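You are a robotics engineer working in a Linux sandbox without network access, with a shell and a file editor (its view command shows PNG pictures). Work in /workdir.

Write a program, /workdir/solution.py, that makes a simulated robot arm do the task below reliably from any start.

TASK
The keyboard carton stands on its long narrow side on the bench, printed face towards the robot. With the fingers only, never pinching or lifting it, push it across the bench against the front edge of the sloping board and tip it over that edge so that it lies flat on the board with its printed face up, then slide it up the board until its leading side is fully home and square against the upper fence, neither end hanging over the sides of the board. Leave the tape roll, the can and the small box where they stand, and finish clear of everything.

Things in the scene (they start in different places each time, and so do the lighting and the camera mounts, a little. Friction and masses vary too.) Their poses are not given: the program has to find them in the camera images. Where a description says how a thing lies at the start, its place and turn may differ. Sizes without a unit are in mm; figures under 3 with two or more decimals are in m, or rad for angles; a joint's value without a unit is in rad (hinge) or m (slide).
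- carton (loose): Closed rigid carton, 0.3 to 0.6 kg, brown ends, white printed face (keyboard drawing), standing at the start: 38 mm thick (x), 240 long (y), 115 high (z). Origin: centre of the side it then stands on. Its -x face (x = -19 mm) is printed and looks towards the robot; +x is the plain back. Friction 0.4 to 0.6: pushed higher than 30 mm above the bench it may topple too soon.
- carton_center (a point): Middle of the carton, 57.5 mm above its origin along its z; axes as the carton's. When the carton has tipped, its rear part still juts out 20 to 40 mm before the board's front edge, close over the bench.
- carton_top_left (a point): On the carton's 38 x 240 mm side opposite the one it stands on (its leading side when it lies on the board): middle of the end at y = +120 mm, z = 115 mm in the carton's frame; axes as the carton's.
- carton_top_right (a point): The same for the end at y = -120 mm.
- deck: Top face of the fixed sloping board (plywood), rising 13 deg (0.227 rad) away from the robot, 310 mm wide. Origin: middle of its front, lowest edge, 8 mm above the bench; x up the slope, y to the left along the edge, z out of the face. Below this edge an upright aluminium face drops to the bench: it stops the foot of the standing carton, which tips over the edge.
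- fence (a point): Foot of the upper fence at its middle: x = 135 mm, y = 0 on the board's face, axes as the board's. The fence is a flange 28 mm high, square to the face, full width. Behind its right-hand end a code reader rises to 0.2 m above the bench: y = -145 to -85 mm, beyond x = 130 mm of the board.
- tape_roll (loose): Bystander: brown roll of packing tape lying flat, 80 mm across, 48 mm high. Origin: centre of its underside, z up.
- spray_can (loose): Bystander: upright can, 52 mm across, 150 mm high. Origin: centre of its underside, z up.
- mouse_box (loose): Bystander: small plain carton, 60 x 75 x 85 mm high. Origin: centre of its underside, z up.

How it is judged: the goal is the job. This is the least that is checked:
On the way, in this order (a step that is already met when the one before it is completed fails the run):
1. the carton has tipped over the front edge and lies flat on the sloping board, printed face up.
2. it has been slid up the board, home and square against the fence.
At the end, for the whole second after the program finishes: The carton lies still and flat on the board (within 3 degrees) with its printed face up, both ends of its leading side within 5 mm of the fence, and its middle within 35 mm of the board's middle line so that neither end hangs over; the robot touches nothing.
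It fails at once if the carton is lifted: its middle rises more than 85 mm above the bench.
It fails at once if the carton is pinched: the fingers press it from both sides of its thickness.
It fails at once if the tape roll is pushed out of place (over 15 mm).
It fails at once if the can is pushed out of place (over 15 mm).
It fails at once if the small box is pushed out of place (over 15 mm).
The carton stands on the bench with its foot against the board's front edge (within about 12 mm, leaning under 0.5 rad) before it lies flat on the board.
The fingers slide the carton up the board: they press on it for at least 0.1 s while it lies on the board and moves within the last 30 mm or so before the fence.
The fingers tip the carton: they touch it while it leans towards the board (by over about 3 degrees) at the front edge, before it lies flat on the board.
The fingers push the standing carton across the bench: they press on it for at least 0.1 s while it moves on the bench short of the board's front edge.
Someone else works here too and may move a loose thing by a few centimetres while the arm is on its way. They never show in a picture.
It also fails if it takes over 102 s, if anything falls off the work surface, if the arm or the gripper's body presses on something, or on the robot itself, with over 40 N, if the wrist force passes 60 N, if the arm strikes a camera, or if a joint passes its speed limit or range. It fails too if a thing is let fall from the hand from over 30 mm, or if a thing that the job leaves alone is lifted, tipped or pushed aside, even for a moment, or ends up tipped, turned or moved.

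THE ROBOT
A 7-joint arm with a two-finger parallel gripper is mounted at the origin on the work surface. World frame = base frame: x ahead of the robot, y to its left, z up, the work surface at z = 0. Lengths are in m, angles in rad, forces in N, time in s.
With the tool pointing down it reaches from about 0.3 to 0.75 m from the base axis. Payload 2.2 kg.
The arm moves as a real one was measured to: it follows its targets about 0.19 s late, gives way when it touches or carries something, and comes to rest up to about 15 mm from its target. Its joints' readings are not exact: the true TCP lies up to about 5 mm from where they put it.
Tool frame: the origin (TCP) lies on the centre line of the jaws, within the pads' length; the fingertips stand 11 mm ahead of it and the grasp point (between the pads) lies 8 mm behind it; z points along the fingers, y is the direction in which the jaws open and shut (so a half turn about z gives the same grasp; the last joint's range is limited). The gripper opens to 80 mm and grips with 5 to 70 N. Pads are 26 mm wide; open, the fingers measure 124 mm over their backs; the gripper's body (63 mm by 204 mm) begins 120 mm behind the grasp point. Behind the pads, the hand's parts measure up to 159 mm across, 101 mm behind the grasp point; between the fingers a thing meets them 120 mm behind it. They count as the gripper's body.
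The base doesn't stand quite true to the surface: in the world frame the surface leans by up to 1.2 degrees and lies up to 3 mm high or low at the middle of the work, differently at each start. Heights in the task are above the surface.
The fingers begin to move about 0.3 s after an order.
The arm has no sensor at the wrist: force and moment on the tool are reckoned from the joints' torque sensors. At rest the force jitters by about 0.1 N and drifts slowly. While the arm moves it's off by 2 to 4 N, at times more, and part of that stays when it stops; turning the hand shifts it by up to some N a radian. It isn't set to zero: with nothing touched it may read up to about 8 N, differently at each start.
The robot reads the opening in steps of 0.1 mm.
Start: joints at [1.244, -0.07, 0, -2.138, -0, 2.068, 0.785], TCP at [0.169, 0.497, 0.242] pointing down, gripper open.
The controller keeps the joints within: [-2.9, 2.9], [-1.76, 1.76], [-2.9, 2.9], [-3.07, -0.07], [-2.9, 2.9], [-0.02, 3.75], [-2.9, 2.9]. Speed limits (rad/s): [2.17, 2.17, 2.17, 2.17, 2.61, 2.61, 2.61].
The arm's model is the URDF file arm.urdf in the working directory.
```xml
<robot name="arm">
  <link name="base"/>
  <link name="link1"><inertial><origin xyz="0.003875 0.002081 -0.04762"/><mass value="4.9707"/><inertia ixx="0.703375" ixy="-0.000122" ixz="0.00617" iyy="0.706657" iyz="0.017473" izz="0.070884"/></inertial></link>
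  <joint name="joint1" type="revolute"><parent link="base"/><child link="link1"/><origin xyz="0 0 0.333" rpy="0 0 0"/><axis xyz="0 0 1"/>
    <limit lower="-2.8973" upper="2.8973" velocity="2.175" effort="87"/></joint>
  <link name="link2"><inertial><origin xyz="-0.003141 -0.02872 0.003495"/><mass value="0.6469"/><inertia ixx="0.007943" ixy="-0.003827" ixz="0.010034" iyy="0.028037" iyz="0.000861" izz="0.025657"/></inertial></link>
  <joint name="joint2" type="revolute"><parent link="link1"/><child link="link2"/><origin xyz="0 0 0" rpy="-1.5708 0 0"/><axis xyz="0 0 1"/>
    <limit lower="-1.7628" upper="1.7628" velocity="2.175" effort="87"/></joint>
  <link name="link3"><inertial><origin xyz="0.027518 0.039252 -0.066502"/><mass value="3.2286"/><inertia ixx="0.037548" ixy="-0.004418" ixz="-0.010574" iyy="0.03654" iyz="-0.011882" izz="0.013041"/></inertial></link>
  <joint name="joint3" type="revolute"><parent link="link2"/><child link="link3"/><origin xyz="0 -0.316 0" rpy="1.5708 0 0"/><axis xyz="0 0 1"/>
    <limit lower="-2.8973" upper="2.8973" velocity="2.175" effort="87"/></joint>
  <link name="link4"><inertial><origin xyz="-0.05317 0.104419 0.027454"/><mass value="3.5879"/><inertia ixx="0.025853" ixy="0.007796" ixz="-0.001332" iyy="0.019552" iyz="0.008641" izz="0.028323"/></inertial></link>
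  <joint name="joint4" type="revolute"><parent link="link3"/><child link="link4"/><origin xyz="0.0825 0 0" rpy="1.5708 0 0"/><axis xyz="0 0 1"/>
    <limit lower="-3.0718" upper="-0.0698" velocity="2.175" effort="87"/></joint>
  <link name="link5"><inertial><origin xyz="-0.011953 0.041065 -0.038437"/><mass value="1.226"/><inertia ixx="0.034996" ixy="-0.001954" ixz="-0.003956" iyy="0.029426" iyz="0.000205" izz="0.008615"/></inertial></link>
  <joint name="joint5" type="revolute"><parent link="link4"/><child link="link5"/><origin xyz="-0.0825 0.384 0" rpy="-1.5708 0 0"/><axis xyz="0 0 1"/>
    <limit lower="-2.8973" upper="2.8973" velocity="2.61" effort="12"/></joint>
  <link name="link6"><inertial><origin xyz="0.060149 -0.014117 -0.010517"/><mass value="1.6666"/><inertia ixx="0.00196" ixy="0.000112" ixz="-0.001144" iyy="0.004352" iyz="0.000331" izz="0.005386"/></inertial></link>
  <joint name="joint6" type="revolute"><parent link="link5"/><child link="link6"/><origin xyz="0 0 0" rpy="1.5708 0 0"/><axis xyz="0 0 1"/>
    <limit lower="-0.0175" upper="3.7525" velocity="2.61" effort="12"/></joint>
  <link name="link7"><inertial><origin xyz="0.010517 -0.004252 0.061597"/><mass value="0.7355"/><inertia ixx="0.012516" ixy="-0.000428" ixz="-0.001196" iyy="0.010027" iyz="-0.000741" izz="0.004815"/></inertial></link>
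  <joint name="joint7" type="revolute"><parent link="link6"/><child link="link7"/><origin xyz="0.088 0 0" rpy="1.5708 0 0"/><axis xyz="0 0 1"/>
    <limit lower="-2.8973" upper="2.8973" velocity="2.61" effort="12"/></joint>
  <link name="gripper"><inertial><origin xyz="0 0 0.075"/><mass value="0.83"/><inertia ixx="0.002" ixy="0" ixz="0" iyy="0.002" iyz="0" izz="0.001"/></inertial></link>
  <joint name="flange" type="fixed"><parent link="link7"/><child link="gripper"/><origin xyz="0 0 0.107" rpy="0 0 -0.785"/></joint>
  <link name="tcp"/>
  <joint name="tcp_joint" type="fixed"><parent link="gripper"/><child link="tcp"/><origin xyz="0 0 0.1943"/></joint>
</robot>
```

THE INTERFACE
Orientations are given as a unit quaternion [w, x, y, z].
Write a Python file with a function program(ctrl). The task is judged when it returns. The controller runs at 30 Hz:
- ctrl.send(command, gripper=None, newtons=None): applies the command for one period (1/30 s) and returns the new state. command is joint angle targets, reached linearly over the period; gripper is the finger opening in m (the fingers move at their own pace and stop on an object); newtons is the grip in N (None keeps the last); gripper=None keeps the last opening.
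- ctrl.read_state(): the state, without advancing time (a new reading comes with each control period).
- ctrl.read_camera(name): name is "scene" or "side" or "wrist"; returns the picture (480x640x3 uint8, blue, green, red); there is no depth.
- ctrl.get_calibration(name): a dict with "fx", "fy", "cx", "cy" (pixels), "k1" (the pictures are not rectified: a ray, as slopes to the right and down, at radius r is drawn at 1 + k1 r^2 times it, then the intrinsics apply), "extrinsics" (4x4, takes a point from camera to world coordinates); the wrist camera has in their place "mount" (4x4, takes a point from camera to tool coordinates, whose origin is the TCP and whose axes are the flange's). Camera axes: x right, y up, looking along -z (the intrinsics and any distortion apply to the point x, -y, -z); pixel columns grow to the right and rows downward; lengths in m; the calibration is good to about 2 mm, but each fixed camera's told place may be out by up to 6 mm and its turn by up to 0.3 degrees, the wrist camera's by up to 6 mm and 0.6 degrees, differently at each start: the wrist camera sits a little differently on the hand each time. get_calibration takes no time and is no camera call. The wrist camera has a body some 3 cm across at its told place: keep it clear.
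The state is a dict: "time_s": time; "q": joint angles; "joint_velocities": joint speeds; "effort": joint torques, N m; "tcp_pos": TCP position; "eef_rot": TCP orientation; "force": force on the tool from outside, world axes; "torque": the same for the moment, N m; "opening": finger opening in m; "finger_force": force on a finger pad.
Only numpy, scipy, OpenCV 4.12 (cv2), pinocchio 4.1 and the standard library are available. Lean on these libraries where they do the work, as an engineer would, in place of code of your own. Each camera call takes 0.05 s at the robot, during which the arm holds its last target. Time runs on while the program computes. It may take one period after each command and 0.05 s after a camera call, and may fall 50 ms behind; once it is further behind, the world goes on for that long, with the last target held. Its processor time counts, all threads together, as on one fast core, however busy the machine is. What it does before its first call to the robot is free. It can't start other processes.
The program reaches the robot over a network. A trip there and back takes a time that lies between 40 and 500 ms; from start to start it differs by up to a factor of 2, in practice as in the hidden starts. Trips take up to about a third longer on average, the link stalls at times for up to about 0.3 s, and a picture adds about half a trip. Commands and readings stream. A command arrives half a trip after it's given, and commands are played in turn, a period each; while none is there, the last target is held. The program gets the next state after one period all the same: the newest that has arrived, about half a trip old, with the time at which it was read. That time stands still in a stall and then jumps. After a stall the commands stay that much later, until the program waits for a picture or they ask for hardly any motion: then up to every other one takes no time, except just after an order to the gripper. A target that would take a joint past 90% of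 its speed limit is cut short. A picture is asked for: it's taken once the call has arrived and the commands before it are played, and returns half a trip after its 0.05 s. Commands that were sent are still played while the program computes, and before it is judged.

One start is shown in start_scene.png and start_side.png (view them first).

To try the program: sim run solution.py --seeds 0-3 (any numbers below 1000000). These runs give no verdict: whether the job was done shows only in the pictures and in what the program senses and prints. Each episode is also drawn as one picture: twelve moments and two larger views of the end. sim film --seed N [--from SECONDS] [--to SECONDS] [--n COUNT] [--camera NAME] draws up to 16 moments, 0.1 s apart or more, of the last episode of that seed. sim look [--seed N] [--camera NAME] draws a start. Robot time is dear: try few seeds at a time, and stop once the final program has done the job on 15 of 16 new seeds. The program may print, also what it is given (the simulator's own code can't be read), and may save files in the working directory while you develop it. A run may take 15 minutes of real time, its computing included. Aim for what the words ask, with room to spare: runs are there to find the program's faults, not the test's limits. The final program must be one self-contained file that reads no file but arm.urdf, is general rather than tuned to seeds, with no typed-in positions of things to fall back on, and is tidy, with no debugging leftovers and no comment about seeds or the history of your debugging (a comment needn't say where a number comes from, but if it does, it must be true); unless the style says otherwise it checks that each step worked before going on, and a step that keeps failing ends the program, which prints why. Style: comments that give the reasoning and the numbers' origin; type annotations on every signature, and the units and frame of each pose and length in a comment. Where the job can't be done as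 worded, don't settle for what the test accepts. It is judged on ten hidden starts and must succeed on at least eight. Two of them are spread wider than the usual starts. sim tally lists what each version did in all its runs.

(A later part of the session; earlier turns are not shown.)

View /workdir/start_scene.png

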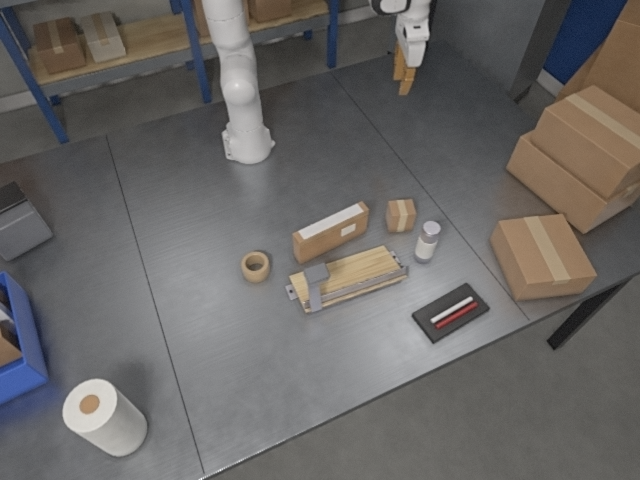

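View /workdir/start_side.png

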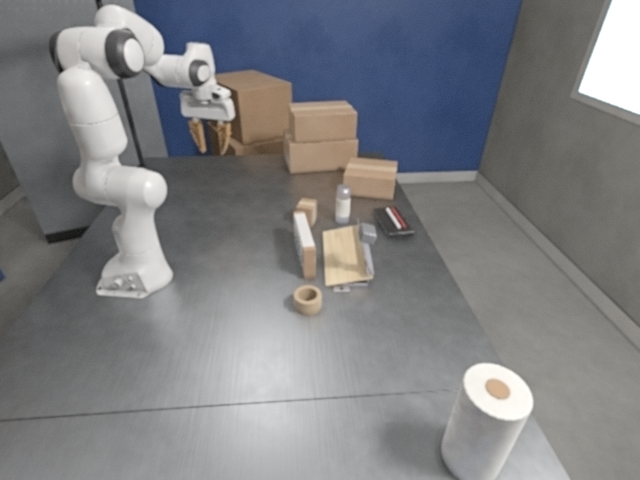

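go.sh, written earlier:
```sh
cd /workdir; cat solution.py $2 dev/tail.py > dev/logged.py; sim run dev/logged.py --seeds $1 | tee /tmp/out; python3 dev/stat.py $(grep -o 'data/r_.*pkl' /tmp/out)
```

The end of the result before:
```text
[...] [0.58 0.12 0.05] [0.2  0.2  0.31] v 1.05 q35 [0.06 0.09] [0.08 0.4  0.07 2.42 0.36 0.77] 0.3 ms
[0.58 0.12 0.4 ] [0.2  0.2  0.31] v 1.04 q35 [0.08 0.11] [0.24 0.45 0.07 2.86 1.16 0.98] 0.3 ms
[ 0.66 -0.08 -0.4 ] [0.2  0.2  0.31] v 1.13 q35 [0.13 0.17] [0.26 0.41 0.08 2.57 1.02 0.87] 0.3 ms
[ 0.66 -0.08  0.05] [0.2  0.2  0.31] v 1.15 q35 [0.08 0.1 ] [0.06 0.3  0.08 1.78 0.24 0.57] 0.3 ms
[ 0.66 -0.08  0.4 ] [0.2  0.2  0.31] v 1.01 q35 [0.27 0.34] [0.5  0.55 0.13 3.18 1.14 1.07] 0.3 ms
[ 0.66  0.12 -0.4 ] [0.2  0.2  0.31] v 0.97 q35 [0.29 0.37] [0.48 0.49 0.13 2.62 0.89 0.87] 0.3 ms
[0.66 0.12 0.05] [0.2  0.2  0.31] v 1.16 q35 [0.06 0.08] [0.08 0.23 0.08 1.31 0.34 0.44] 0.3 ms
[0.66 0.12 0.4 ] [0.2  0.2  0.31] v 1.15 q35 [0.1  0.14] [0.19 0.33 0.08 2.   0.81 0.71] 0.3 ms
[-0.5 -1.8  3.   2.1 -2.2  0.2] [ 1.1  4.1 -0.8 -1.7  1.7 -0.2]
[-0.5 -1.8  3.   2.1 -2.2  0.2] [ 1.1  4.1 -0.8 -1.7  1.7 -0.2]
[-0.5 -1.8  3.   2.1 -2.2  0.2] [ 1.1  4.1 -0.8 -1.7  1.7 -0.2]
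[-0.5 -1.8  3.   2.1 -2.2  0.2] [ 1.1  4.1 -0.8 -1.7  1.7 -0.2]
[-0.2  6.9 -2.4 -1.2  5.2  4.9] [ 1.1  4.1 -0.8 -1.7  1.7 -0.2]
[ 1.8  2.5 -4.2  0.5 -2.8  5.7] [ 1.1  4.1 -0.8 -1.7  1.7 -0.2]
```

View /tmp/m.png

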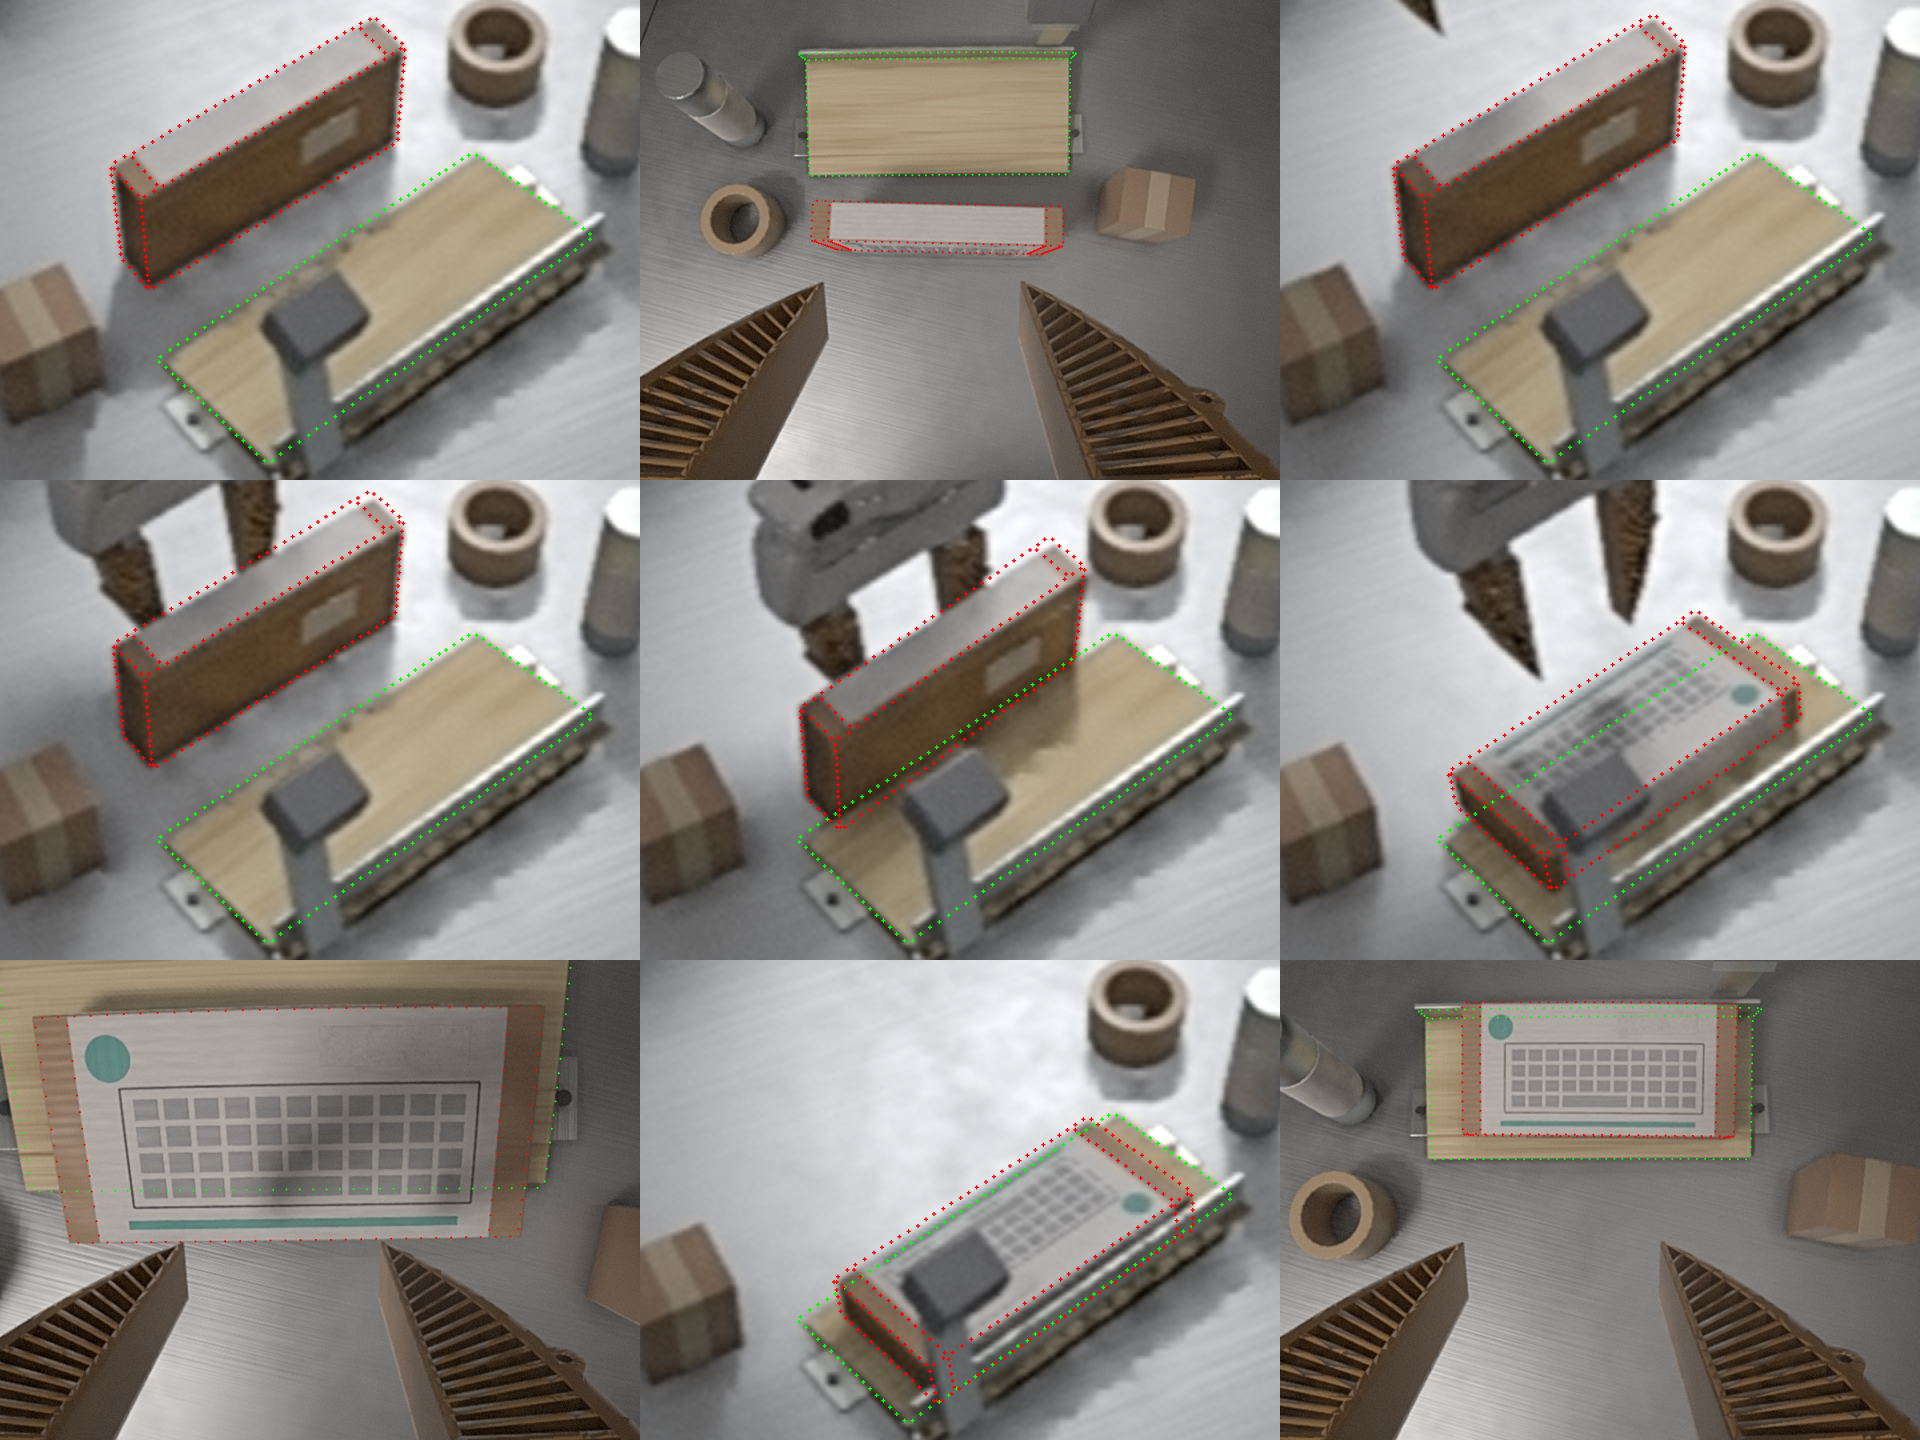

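```bash
cd /workdir; export OMP_NUM_THREADS=1 OPENBLAS_NUM_THREADS=1; PYTHONPATH=dev python3 - <<'E'
from ed import r,between
between("        With the fingers low","    def step(",'''        With the fingers low and leaning, the axes of joints 1, 3, 5 and 7 nearly meet, and
        holding the jaws exactly level would take wild swings of joints 3 and 5. So the hand
        may roll a few degrees, while those two joints are damped and drawn towards zero.
        The weights (m per rad) come from a kinematic sweep over places of the board."""
        goal, joints = nose @ np.linalg.inv(NOSE), self.joints.copy()
        ahead = np.cross(goal[:3, 1], (0.0, 0.0, 1.0))  # the level axis of that roll
        weights = block_diag(np.eye(3), 0.3 * np.eye(3) - 0.24 * np.outer(ahead, ahead))
        pull, damping = 0.012 * np.eye(7)[[2, 4]], 0.03 * np.eye(7)[[2, 4]]
        for _ in range(100):
            jacobian = pin.computeFrameJacobian(self.model, self.data, joints, self.tcp,
                                                pin.LOCAL_WORLD_ALIGNED)
            pin.framesForwardKinematics(self.model, self.data, joints)
            now = self.data.oMf[self.tcp]
            error = np.r_[goal[:3, 3] - now.translation, pin.log3(goal[:3, :3] @ now.rotation.T)]
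            change = np.linalg.lstsq(
                np.vstack([weights @ jacobian, pull, damping]),
                np.r_[weights @ error, -pull @ joints, damping @ (self.joints - joints)])[0]
            size = np.abs(change).max()
            if size < 1e-4:
                break
            joints += change * min(0.7, 0.2 / size)
        room = np.minimum(joints - self.model.lowerPositionLimit,
                          self.model.upperPositionLimit - joints)
        return joints if room.min() > margin and np.linalg.norm(error[:3]) < 0.005 else None

''')
r("from scipy.ndimage","from scipy.linalg import block_diag\nfrom scipy.ndimage")
r("BIAS_LIMIT = np.repeat((0.025, 0.06), 3)  # m, rad: the","BIAS_LIMIT = 0.020  # m: the")
r("np.zeros(6)  # added to the aim: world shift (m) and turn (rad)","np.zeros(3)  # added to the aim's position; world, m")
r('''self.bias[:3]
        target[:3, :3] = pin.exp3(self.bias[3:]) @ target[:3, :3]
''','''self.bias
''')
between('''        """Integrate the nose's''',"        if self.fresh:\n            self.bias",'''        """Integrate the nose's offset from a world pose into the bias; returns it (world, m)."""
        error = wanted[:3, 3] - self.nose()[:3, 3]
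''')
r('''NOSE = make_pose((0.013, 0.0, 0.011))
PAD_WIDTH = 0.026  # m
''','''NOSE = make_pose((0.013, 0.0, 0.011))
TIP_CORNERS = grid((-0.013, 0.013), (-OPENING / 2, OPENING / 2), (0.011,))  # tool frame, m
''')
between("        heel = PAD_WIDTH","        if not felt",'''        felt = self.arm.stroke(lambda depth: self.at(x, y, -depth, lean),
                               lambda pose: -self.where(pose)[2], -0.012, 0.045, 4.0)
        level = apply(tool_pose(self.arm.state), TIP_CORNERS)[:, 2].min()
''')
r("self.bench += level","self.bench = float(level)")
r('''            self.push([(start, y, PUSH_HEIGHT), (face, y, PUSH_HEIGHT),
                       (-THICK, centred(y, -THICK - face), PUSH_HEIGHT)],
                      self.lean_for(start, y, lean), 0.035, 6.0)''','''            corners = [(start, y, PUSH_HEIGHT), (face, y, PUSH_HEIGHT),
                       (-THICK, centred(y, -THICK - face), PUSH_HEIGHT)]
            # Sliding takes at most 0.6 * 0.6 kg * g = 3.5 N, so 6 N means the edge.
            stopped = self.push(corners, self.lean_for(start, y, lean), 0.035, 6.0)''')
r('''            if gap < 0.006:
''','''            # The scene camera resolves 3 mm a pixel; a felt stop earns it more leeway.
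            if gap < (0.009 if stopped else 0.005):
''')
r("force: float) -> tuple[bool, float]:","force: float) -> bool:")
r("Returns whether the nose was stopped, and the x that it reached (m).","Returns whether the nose was stopped.")
r("return stopped, reached","return stopped"); r("stopped, _ = self.push","stopped = self.push")
r('''        if joints is None:
            raise StepFailed(f"the point {self.aim[:3, 3].round(3)} is out of reach")''','''        if joints is None:
            self.aim, self.bias = self.nose(), np.zeros(3)  # so that the arm can still withdraw
            raise StepFailed(f"the point {target[:3, 3].round(3)} is out of reach")''')
E
sed -i 's/grid((.46,.52,.58,.66),(-.08,.12),(-.4,.05,.4))/grid((.44,.47,.52,.58,.68),(-.08,.12),(-.45,-.25,.05,.25,.45))/' dev/kin.py; python3 dev/kin.py
```

```text
[ 0.44 -0.08 -0.45] the arm cannot get behind the carton
[ 0.44 -0.08 -0.25] the arm cannot get behind the carton
[ 0.44 -0.08  0.05] the arm cannot get behind the carton
[ 0.44 -0.08  0.25] [0.02 0.2  0.23] v 1.29 q35 [0.28 0.32] [0.17 0.38 0.81 4.46 0.92 0.06] 0.3 ms
[ 0.44 -0.08  0.45] [0.1  0.2  0.19] v 1.13 q35 [0.2  0.47] [0.16 0.16 0.63 1.51 0.55 0.02] 0.3 ms
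[ 0.44  0.12 -0.45] [0.2  0.2  0.31] v 1.05 q35 [0.33 0.88] [0.24 0.13 1.06 2.08 1.29 0.04] 0.3 ms
[ 0.44  0.12 -0.25] [0.08 0.2  0.23] v 1.19 q35 [0.3  0.57] [0.19 0.24 1.5  3.55 0.54 0.06] 0.3 ms
[0.44 0.12 0.05] [0.   0.2  0.23] v 1.37 q35 [0.11 0.14] [0.05 0.25 0.14 2.57 0.18 0.03] 0.3 ms
[0.44 0.12 0.25] the arm cannot get behind the carton
[0.44 0.12 0.45] [0.   0.2  0.23] v 1.38 q35 [0.09 0.12] [0.09 0.2  0.1  1.98 0.92 0.02] 0.3 ms
[ 0.47 -0.08 -0.45] [0.08 0.2  0.31] v 1.27 q35 [0.23 0.24] [0.26 0.34 0.48 5.47 2.53 0.09] 0.3 ms
[ 0.47 -0.08 -0.25] [0.05 0.2  0.31] v 1.34 q35 [0.08 0.08] [0.04 0.12 0.07 1.64 0.41 0.02] 0.3 ms
[ 0.47 -0.08  0.05] [0.08 0.2  0.31] v 1.30 q35 [0.17 0.18] [0.09 0.31 0.26 4.62 0.19 0.06] 0.3 ms
[ 0.47 -0.08  0.25] [0.1  0.2  0.31] v 1.53 q35 [0.4  0.42] [0.46 0.55 1.73 9.1  2.1  0.17] 0.3 ms
[ 0.47 -0.08  0.45] [0.15 0.2  0.31] v 1.16 q35 [0.33 0.91] [0.4  0.16 1.23 1.9  1.25 0.04] 0.3 ms
[ 0.47  0.12 -0.45] [0.2  0.2  0.31] v 1.05 q35 [0.26 0.86] [0.31 0.12 0.76 1.85 1.17 0.04] 0.3 ms
[ 0.47  0.12 -0.25] [0.15 0.2  0.31] v 2.17 q35 [0.42 0.97] [0.54 0.33 2.49 3.83 0.86 0.07] 0.3 ms
[0.47 0.12 0.05] [0.1  0.2  0.31] v 1.27 q35 [0.15 0.17] [0.06 0.29 0.21 4.29 0.27 0.06] 0.3 ms
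[0.47 0.12 0.25] [0.08 0.2  0.31] v 1.31 q35 [0.04 0.06] [0.03 0.03 0.07 0.11 0.14 0.  ] 0.3 ms
[0.47 0.12 0.45] [0.1  0.2  0.31] v 1.27 q35 [0.15 0.17] [0.15 0.25 0.21 3.89 1.82 0.06] 0.3 ms
[ 0.52 -0.08 -0.45] [0.2  0.2  0.31] v 1.10 q35 [0.22 0.28] [0.35 0.46 0.44 5.82 2.64 0.1 ] 0.3 ms
[ 0.52 -0.08 -0.25] [0.2  0.2  0.31] v 1.16 q35 [0.07 0.09] [0.05 0.17 0.06 1.96 0.48 0.03] 0.3 ms
[ 0.52 -0.08  0.05] [0.2  0.2  0.31] v 1.14 q35 [0.14 0.18] [0.08 0.36 0.18 4.25 0.16 0.06] 0.3 ms
[ 0.52 -0.08  0.25] [0.2  0.2  0.31] v 1.55 q35 [0.34 0.51] [0.63 0.7  1.36 8.61 1.86 0.18] 0.3 ms
[ 0.52 -0.08  0.45] [0.2  0.2  0.31] v 1.11 q35 [0.34 0.83] [0.39 0.15 0.63 1.69 0.86 0.03] 0.3 ms
[ 0.52  0.12 -0.45] [0.2  0.2  0.31] v 1.16 q35 [0.34 0.77] [0.31 0.13 0.44 1.14 0.82 0.02] 0.3 ms
[ 0.52  0.12 -0.25] [0.2  0.2  0.31] v 1.02 q35 [0.31 0.85] [0.42 0.27 1.03 2.82 0.54 0.05] 0.3 ms
[0.52 0.12 0.05] [0.2  0.2  0.31] v 1.12 q35 [0.13 0.16] [0.04 0.31 0.12 3.59 0.23 0.05] 0.3 ms
[0.52 0.12 0.25] [0.2  0.2  0.31] v 1.14 q35 [0.04 0.05] [0.03 0.05 0.06 0.45 0.13 0.01] 0.3 ms
[0.52 0.12 0.45] [0.2  0.2  0.31] v 1.11 q35 [0.16 0.2 ] [0.23 0.34 0.2  4.15 1.91 0.06] 0.3 ms
[ 0.58 -0.08 -0.45] [0.2  0.2  0.31] v 1.00 q35 [0.27 0.33] [0.33 0.3  0.17 3.39 1.47 0.06] 0.3 ms
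[ 0.58 -0.08 -0.25] [0.2  0.2  0.31] v 1.04 q35 [0.09 0.1 ] [0.05 0.14 0.06 1.54 0.38 0.02] 0.3 ms
[ 0.58 -0.08  0.05] [0.2  0.2  0.31] v 1.03 q35 [0.15 0.18] [0.08 0.25 0.08 2.56 0.11 0.03] 0.4 ms
[ 0.58 -0.08  0.25] [0.2  0.2  0.31] v 0.96 q35 [0.34 0.45] [0.4  0.36 0.25 3.31 0.65 0.06] 0.4 ms
[ 0.58 -0.08  0.45] [0.2  0.2  0.31] v 1.10 q35 [0.35 0.62] [0.31 0.14 0.23 1.32 0.51 0.02] 0.3 ms
[ 0.58  0.12 -0.45] [0.2  0.2  0.31] v 1.11 q35 [0.34 0.59] [0.23 0.11 0.17 1.   0.37 0.02] 0.3 ms
[ 0.58  0.12 -0.25] [0.2  0.2  0.31] v 0.93 q35 [0.37 0.52] [0.38 0.29 0.24 2.25 0.4  0.04] 0.3 ms
[0.58 0.12 0.05] [0.2  0.2  0.31] v 1.04 q35 [0.12 0.14] [0.04 0.2  0.06 2.   0.16 0.03] 0.3 ms
[0.58 0.12 0.25] [0.2  0.2  0.31] v 1.05 q35 [0.04 0.05] [0.03 0.06 0.06 0.6  0.15 0.01] 0.3 ms
[0.58 0.12 0.45] [0.2  0.2  0.31] v 1.02 q35 [0.2  0.24] [0.21 0.24 0.1  2.71 1.22 0.04] 0.3 ms
[ 0.68 -0.08 -0.45] [0.2  0.2  0.31] v 1.13 q35 [0.2  0.27] [0.12 0.11 0.08 1.2  0.53 0.02] 0.3 ms
[ 0.68 -0.08 -0.25] [0.2  0.2  0.31] v 1.19 q35 [0.08 0.11] [0.05 0.07 0.07 0.68 0.16 0.01] 0.3 ms
[ 0.68 -0.08  0.05] [0.2  0.2  0.31] v 1.18 q35 [0.1  0.14] [0.04 0.08 0.07 0.85 0.11 0.01] 0.3 ms
[ 0.68 -0.08  0.25] [0.2  0.2  0.31] v 1.12 q35 [0.22 0.29] [0.11 0.12 0.08 1.3  0.28 0.02] 0.3 ms
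[ 0.68 -0.08  0.45] [0.2  0.2  0.31] v 0.99 q35 [0.28 0.39] [0.14 0.1  0.08 0.92 0.36 0.01] 0.3 ms
[ 0.68  0.12 -0.45] [0.2  0.2  0.31] v 0.95 q35 [0.28 0.41] [0.13 0.09 0.08 0.76 0.29 0.02] 0.3 ms
[ 0.68  0.12 -0.25] [0.2  0.2  0.31] v 1.10 q35 [0.23 0.32] [0.11 0.12 0.08 1.22 0.25 0.02] 0.3 ms
[0.68 0.12 0.05] [0.2  0.2  0.31] v 1.20 q35 [0.08 0.1 ] [0.05 0.06 0.07 0.63 0.15 0.01] 0.3 ms
[0.68 0.12 0.25] [0.2  0.2  0.31] v 1.20 q35 [0.05 0.06] [0.05 0.05 0.07 0.38 0.1  0.01] 0.3 ms
[0.68 0.12 0.45] [0.2  0.2  0.31] v 1.17 q35 [0.16 0.22] [0.1  0.1  0.08 1.06 0.48 0.02] 0.3 ms
```

```bash
cd /workdir; PYTHONPATH=dev python3 - <<'E'
from ed import r,between
r("lean), 0.07) is not None","lean), 0.05) is not None")
between('''        """Stroke through points''',"        reached = self.where(self.arm.nose())",'''        """Stroke through points (m) of rising x, as Arm.stroke does, leaning by as much of
        `lean` (rad) as the arm can; then draw back. Returns whether the nose was stopped."""
        waypoints = np.array([(x, y, z, self.lean_for(x, y, lean)) for x, y, z in corners])

        def path(x: float) -> Array:
            """World pose of the nose at x (m); level and straight beyond the last point."""
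            return self.at(x, *(np.interp(x, waypoints[:, 0], col) for col in waypoints.T[1:]))

        self.arm.move(path(waypoints[0, 0]), 0.08)
        self.arm.settle()
        stopped = self.arm.stroke(path, lambda pose: self.where(pose)[0], waypoints[-1, 0],
                                  overrun, force)
''')
r("self.retreat(x, PUSH_HEIGHT, 0.06)","self.retreat(x, LOW_HEIGHT, 0.06)")
r("self.at(x, y, 0.035, lean)","self.at(x, y, LOW_HEIGHT, lean)")
r("TIP_HEIGHT = 0.085 ","LOW_HEIGHT = 0.033  # clear of the bench before its height has been felt\nTIP_HEIGHT = 0.085 ")
r('''push_to_edge(self, lean: float) -> Array:
        """Push the standing carton to the front edge, fingers leaning by at most `lean`
        (rad), centring it on the way; returns its place."""''','''push_to_edge(self) -> Array:
        """Push the standing carton to the front edge, centring it; returns its place."""''')
r("corners, self.lean_for(start, y, lean), 0.035","corners, PUSH_LEAN, 0.035")
r("arc, self.lean_for(start, y, PUSH_LEAN), 0.0","arc, PUSH_LEAN, 0.0")
r("first, last], lean,","first, last], SLIDE_LEAN,")
r('''        lean = self.get_behind(self.survey())
        self.touch_bench(lean)
        self.slide_home(self.tip(self.push_to_edge(lean)))''','''        place = self.survey()
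        lean = self.get_behind(place)
        self.touch_bench(lean)
        place = self.push_to_edge()
        place = self.tip(place)
        self.slide_home(place)''')
E
bash dev/go.sh 2-3;  bash dev/go.sh 6-9
```

```text
seed 2: ran (49.42 s, 2.81 s of it while the program computed)
  peaks (forces smoothed over 0.04 s; joint_speed as a share of its limit): {'wrist_N': 14.98, 'joint_speed': 0.44}
  printed:
      7.1 s  board at [ 0.561 -0.016 -0.236] (world; m, m, rad), match 0.98; carton at [-0.069  0.006 -0.156] from it, match 0.84
      9.9 s  standing carton at x -69.0 mm, y 7.0 mm, -8.5 deg: match 0.98
     14.8 s  bench felt at -1.7 mm
     16.4 s  standing carton at x -69.3 mm, y 6.7 mm, -8.5 deg: match 0.99
     23.6 s  nose stopped at x -35.5 mm
     25.2 s  standing carton at x -16.4 mm, y 4.6 mm, 1.3 deg: match 0.99
     31.5 s  nose ran free at x 18.8 mm
     34.4 s  lying carton at x -22.4 mm, y 6.3 mm, 0.6 deg: match 0.96
     43.0 s  nose stopped at x 14.9 mm
     47.9 s  lying carton at x 18.9 mm, y -3.8 mm, -1.1 deg: match 1.00
     47.9 s  done: the carton lies home against the fence
    data/r_2012.pkl
seed 3: ran (49.73 s, 2.74 s of it while the program computed)
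  peaks (forces smoothed over 0.04 s; joint_speed as a share of its limit): {'wrist_N': 17.64, 'joint_speed': 0.5}
  printed:
      7.2 s  board at [0.517 0.012 0.041] (world; m, m, rad), match 0.95; carton at [-0.08  -0.001 -0.138] from it, match 0.90
     10.0 s  standing carton at x -79.3 mm, y -0.6 mm, -7.4 deg: match 0.97
     15.4 s  bench felt at -6.2 mm
     17.2 s  standing carton at x -79.1 mm, y -1.1 mm, -7.2 deg: match 1.00
     24.8 s  nose stopped at x -35.9 mm
     26.5 s  standing carton at x -19.7 mm, y 5.1 mm, 0.5 deg: match 0.95
     32.7 s  nose ran free at x 19.0 mm
     35.6 s  lying carton at x -20.1 mm, y 4.2 mm, 0.7 deg: match 0.96
     43.5 s  nose stopped at x 16.7 mm
     48.2 s  lying carton at x 19.9 mm, y -0.7 mm, -0.4 deg: match 0.98
     48.2 s  done: the carton lies home against the fence
    data/r_3125.pkl
seed 2 drawn, picture: /workdir/pics/film_23_2.png
seed 3 drawn, picture: /workdir/pics/film_23_3.png
2 run
data/r_2012.pkl q4min -2.84 x -126..-36 z 16..19 lead 15 | x -47..6 z 81..95 lead 10 | x -62..15 z 22..33 lead 27
data/r_3125.pkl q4min -3.03 x -135..-36 z 16..19 lead 15 | x -45..7 z 80..96 lead 10 | x -61..17 z 23..33 lead 24
seed 6: ran (45.71 s, 2.79 s of it while the program computed)
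  peaks (forces smoothed over 0.04 s; joint_speed as a share of its limit): {'wrist_N': 12.32, 'joint_speed': 0.42}
  printed:
      6.7 s  board at [ 0.585  0.012 -0.067] (world; m, m, rad), match 0.97; carton at [-0.066  0.005 -0.069] from it, match 0.89
      9.4 s  standing carton at x -66.5 mm, y 5.8 mm, -3.8 deg: match 0.88
     14.1 s  bench felt at 3.3 mm
     15.7 s  standing carton at x -66.4 mm, y 5.6 mm, -3.8 deg: match 0.88
     22.1 s  nose stopped at x -37.6 mm
     23.6 s  standing carton at x -18.2 mm, y -1.4 mm, 0.5 deg: match 0.90
     29.9 s  nose ran free at x 19.6 mm
     32.5 s  lying carton at x -19.5 mm, y -1.6 mm, 0.6 deg: match 0.95
     39.7 s  nose stopped at x 14.9 mm
     44.2 s  lying carton at x 21.5 mm, y -1.6 mm, 0.2 deg: match 0.96
     44.2 s  done: the carton lies home against the fence
    data/r_1910.pkl
seed 7: ran (46.93 s, 2.79 s of it while the program computed)
  peaks (forces smoothed over 0.04 s; joint_speed as a share of its limit): {'wrist_N': 16.29, 'joint_speed': 0.46}
  printed:
      6.3 s  board at [ 0.517  0.076 -0.156] (world; m, m, rad), match 0.97; carton at [-0.076  0.012  0.135] from it, match 0.97
      9.0 s  standing carton at x -77.3 mm, y 12.5 mm, 7.5 deg: match 0.97
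     13.6 s  bench felt at 0.1 mm
     15.1 s  standing carton at x -76.6 mm, y 12.5 mm, 8.0 deg: match 0.96
     22.6 s  nose stopped at x -37.7 mm
     24.0 s  standing carton at x -19.0 mm, y -3.3 mm, 0.4 deg: match 0.99
     30.4 s  nose ran free at x 16.0 mm
     32.7 s  lying carton at x -19.7 mm, y -2.7 mm, 0.5 deg: match 0.97
     41.2 s  nose stopped at x 14.2 mm
     45.5 s  lying carton at x 20.0 mm, y -1.0 mm, -0.4 deg: match 0.99
     45.5 s  done: the carton lies home against the fence
    data/r_2382.pkl
seed 8: ran (46.57 s, 2.9 s of it while the program computed)
  peaks (forces smoothed over 0.04 s; joint_speed as a share of its limit): {'wrist_N': 14.3, 'joint_speed': 0.48}
  printed:
      6.8 s  board at [0.524 0.01  0.158] (world; m, m, rad), match 0.97; carton at [-0.067 -0.001 -0.058] from it, match 0.97
      9.6 s  standing carton at x -67.1 mm, y -1.1 mm, -3.1 deg: match 0.99
     14.4 s  bench felt at -0.3 mm
     15.8 s  standing carton at x -66.6 mm, y -0.8 mm, -3.1 deg: match 0.98
     22.4 s  nose stopped at x -36.3 mm
     24.0 s  standing carton at x -17.8 mm, y -0.3 mm, 0.3 deg: match 0.97
     30.2 s  nose ran free at x 18.9 mm
     32.7 s  lying carton at x -17.0 mm, y -0.1 mm, 0.3 deg: match 0.92
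     40.6 s  nose stopped at x 16.4 mm
     45.1 s  lying carton at x 21.0 mm, y -4.3 mm, -0.0 deg: match 0.98
     45.1 s  done: the carton lies home against the fence
    data/r_4206.pkl
seed 9: ran (46.78 s, 2.79 s of it while the program computed)
  peaks (forces smoothed over 0.04 s; joint_speed as a share of its limit): {'wrist_N': 13.37, 'joint_speed': 0.41}
  printed:
      6.5 s  board at [0.598 0.    0.158] (world; m, m, rad), match 0.96; carton at [-0.069  0.018  0.171] from it, match 0.89
      9.1 s  standing carton at x -69.6 mm, y 18.4 mm, 10.0 deg: match 0.96
     14.2 s  bench felt at -0.7 mm
     15.7 s  standing carton at x -69.8 mm, y 18.6 mm, 9.8 deg: match 0.96
     22.9 s  nose stopped at x -35.9 mm
     24.4 s  standing carton at x -17.5 mm, y 3.7 mm, 0.4 deg: match 0.94
     30.7 s  nose ran free at x 19.6 mm
     33.0 s  lying carton at x -20.1 mm, y 2.4 mm, 0.5 deg: match 0.95
     41.0 s  nose stopped at x 16.8 mm
     45.4 s  lying carton at x 22.2 mm, y 3.7 mm, 0.4 deg: match 0.98
     45.4 s  done: the carton lies home against the fence
    data/r_1253.pkl
seed 6 drawn, picture: /workdir/pics/film_27_6.png
seed 7 drawn, picture: /workdir/pics/film_27_7.png
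seed 8 drawn, picture: /workdir/pics/film_27_8.png
seed 9 drawn, picture: /workdir/pics/film_27_9.png
4 run
data/r_1910.pkl q4min -2.76 x -119..-38 z 16..19 lead 12 | x -47..8 z 80..94 lead 9 | x -59..15 z 23..33 lead 17
data/r_2382.pkl q4min -2.95 x -135..-38 z 16..18 lead 17 | x -52..5 z 80..94 lead 11 | x -61..14 z 23..33 lead 28
data/r_4206.pkl q4min -2.95 x -120..-36 z 16..19 lead 13 | x -47..6 z 81..95 lead 11 | x -57..16 z 24..33 lead 22
data/r_1253.pkl q4min -2.75 x -127..-36 z 15..19 lead 16 | x -45..9 z 83..95 lead 8 | x -59..17 z 23..33 lead 23
```

```bash
cd /workdir; export OMP_NUM_THREADS=1 OPENBLAS_NUM_THREADS=1; cat > dev/chk.py <<'E'
import sys; sys.path.insert(0,'dev')
from vis import *
out=[]
for f in sys.argv[1:]:
  D=pickle.load(open(f,'rb'))
  mk=lambda a:[View(nm,im,D['cal'][nm],tool_pose(s)) for nm,im,s in a]
  n,names,lying,r,board,trims,centre=D['fits'][-1]
  T=Tracker.__new__(Tracker); T.board,T.trims,T.centre=board,dict(trims),centre
  p0=T.locate(mk(D['shots'][:1]),False,False)[0]
  w=T.locate(mk(D['shots'][-1:]),True,False) if lying else (np.zeros(3),0,0)
  print(f,'first',p0*1e3,'later',D['fits'][2][3][0]*1e3,'| end',r[0]*1e3,'wrist only',w[0]*1e3,'%.2f %.2f'%w[1:])
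  sc=[s[1] for s in D['shots'] if s[0]=='scene']; g=lambda i:cv2.cvtColor(i,6)[150:350,200:480]
  out.append(np.hstack([np.dstack([g(sc[0]),g(sc[0]),g(sc[-1])]),cv2.resize(D['shots'][-1][1][10:250,100:532],(360,200),interpolation=cv2.INTER_AREA)]))
out+=[out[0]*0]*(-len(out)%3)
cv2.imwrite('/tmp/m.png',np.vstack([np.hstack(out[i:i+3]) for i in range(0,len(out),3)]))
E
python3 dev/chk.py data/r_*; python3 -c "
import pickle,cv2,numpy as np
D=pickle.load(open('data/r_2012.pkl','rb'))
cv2.imwrite('/tmp/m2.png',cv2.resize(D['shots'][-1][1][20:250,110:510],None,fx=4,fy=4,interpolation=cv2.INTER_CUBIC))"
```

View /tmp/m.png

View /tmp/m2.png

```text
data/r_0552.pkl first [ -72.3   -2.2 -142.1] later [ -73.3   -2.4 -156.4] | end [-23.2   5.3  17.8] wrist only [0. 0. 0.] 0.00 0.00
data/r_1253.pkl first [-69.6  18.6 174.5] later [-69.8  18.6 171.4] | end [22.2  3.7  6.8] wrist only [22.1  4.1  6.7] 0.99 0.74
data/r_1910.pkl first [-66.5   5.8 -68.6] later [-66.4   5.6 -67. ] | end [21.5 -1.6  2.7] wrist only [21.5 -1.6  2.6] 1.00 0.92
data/r_2012.pkl first [ -69.     7.1 -149.7] later [ -69.3    6.7 -147.5] | end [ 18.9  -3.8 -19.4] wrist only [ 18.9  -3.9 -19.6] 0.99 0.95
data/r_2382.pkl first [-77.3  12.6 131.7] later [-76.6  12.5 139. ] | end [20.  -1.  -7.8] wrist only [19.9 -1.1 -7.5] 0.99 0.94
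data/r_2400.pkl first [-73.    1.6 -18.3] later [-75.4   2.4  -4.6] | end [ 21.6  -8.1 -11.1] wrist only [ 21.4 -10.9 -12.1] 1.00 0.90
data/r_3125.pkl first [ -79.3   -0.5 -128.4] later [ -79.1   -1.1 -125.7] | end [19.9 -0.7 -6.5] wrist only [19.9 -0.7 -6.7] 0.99 0.96
data/r_4206.pkl first [-67.   -1.  -53.3] later [-66.6  -0.8 -54.4] | end [21.  -4.3 -0.5] wrist only [20.9 -3.8 -0.1] 0.99 0.95
data/r_6183.pkl first [-70.3  10.9  99.5] later [-70.6  10.4 102.1] | end [22.5 -4.1  1.4] wrist only [20.9 -3.7 -0. ] 1.00 0.76
data/r_9077.pkl first [ -81.5   -3.4 -168. ] later [ -81.4   -3.8 -161.9] | end [-22.3   7.7  59.6] wrist only [0. 0. 0.] 0.00 0.00
```

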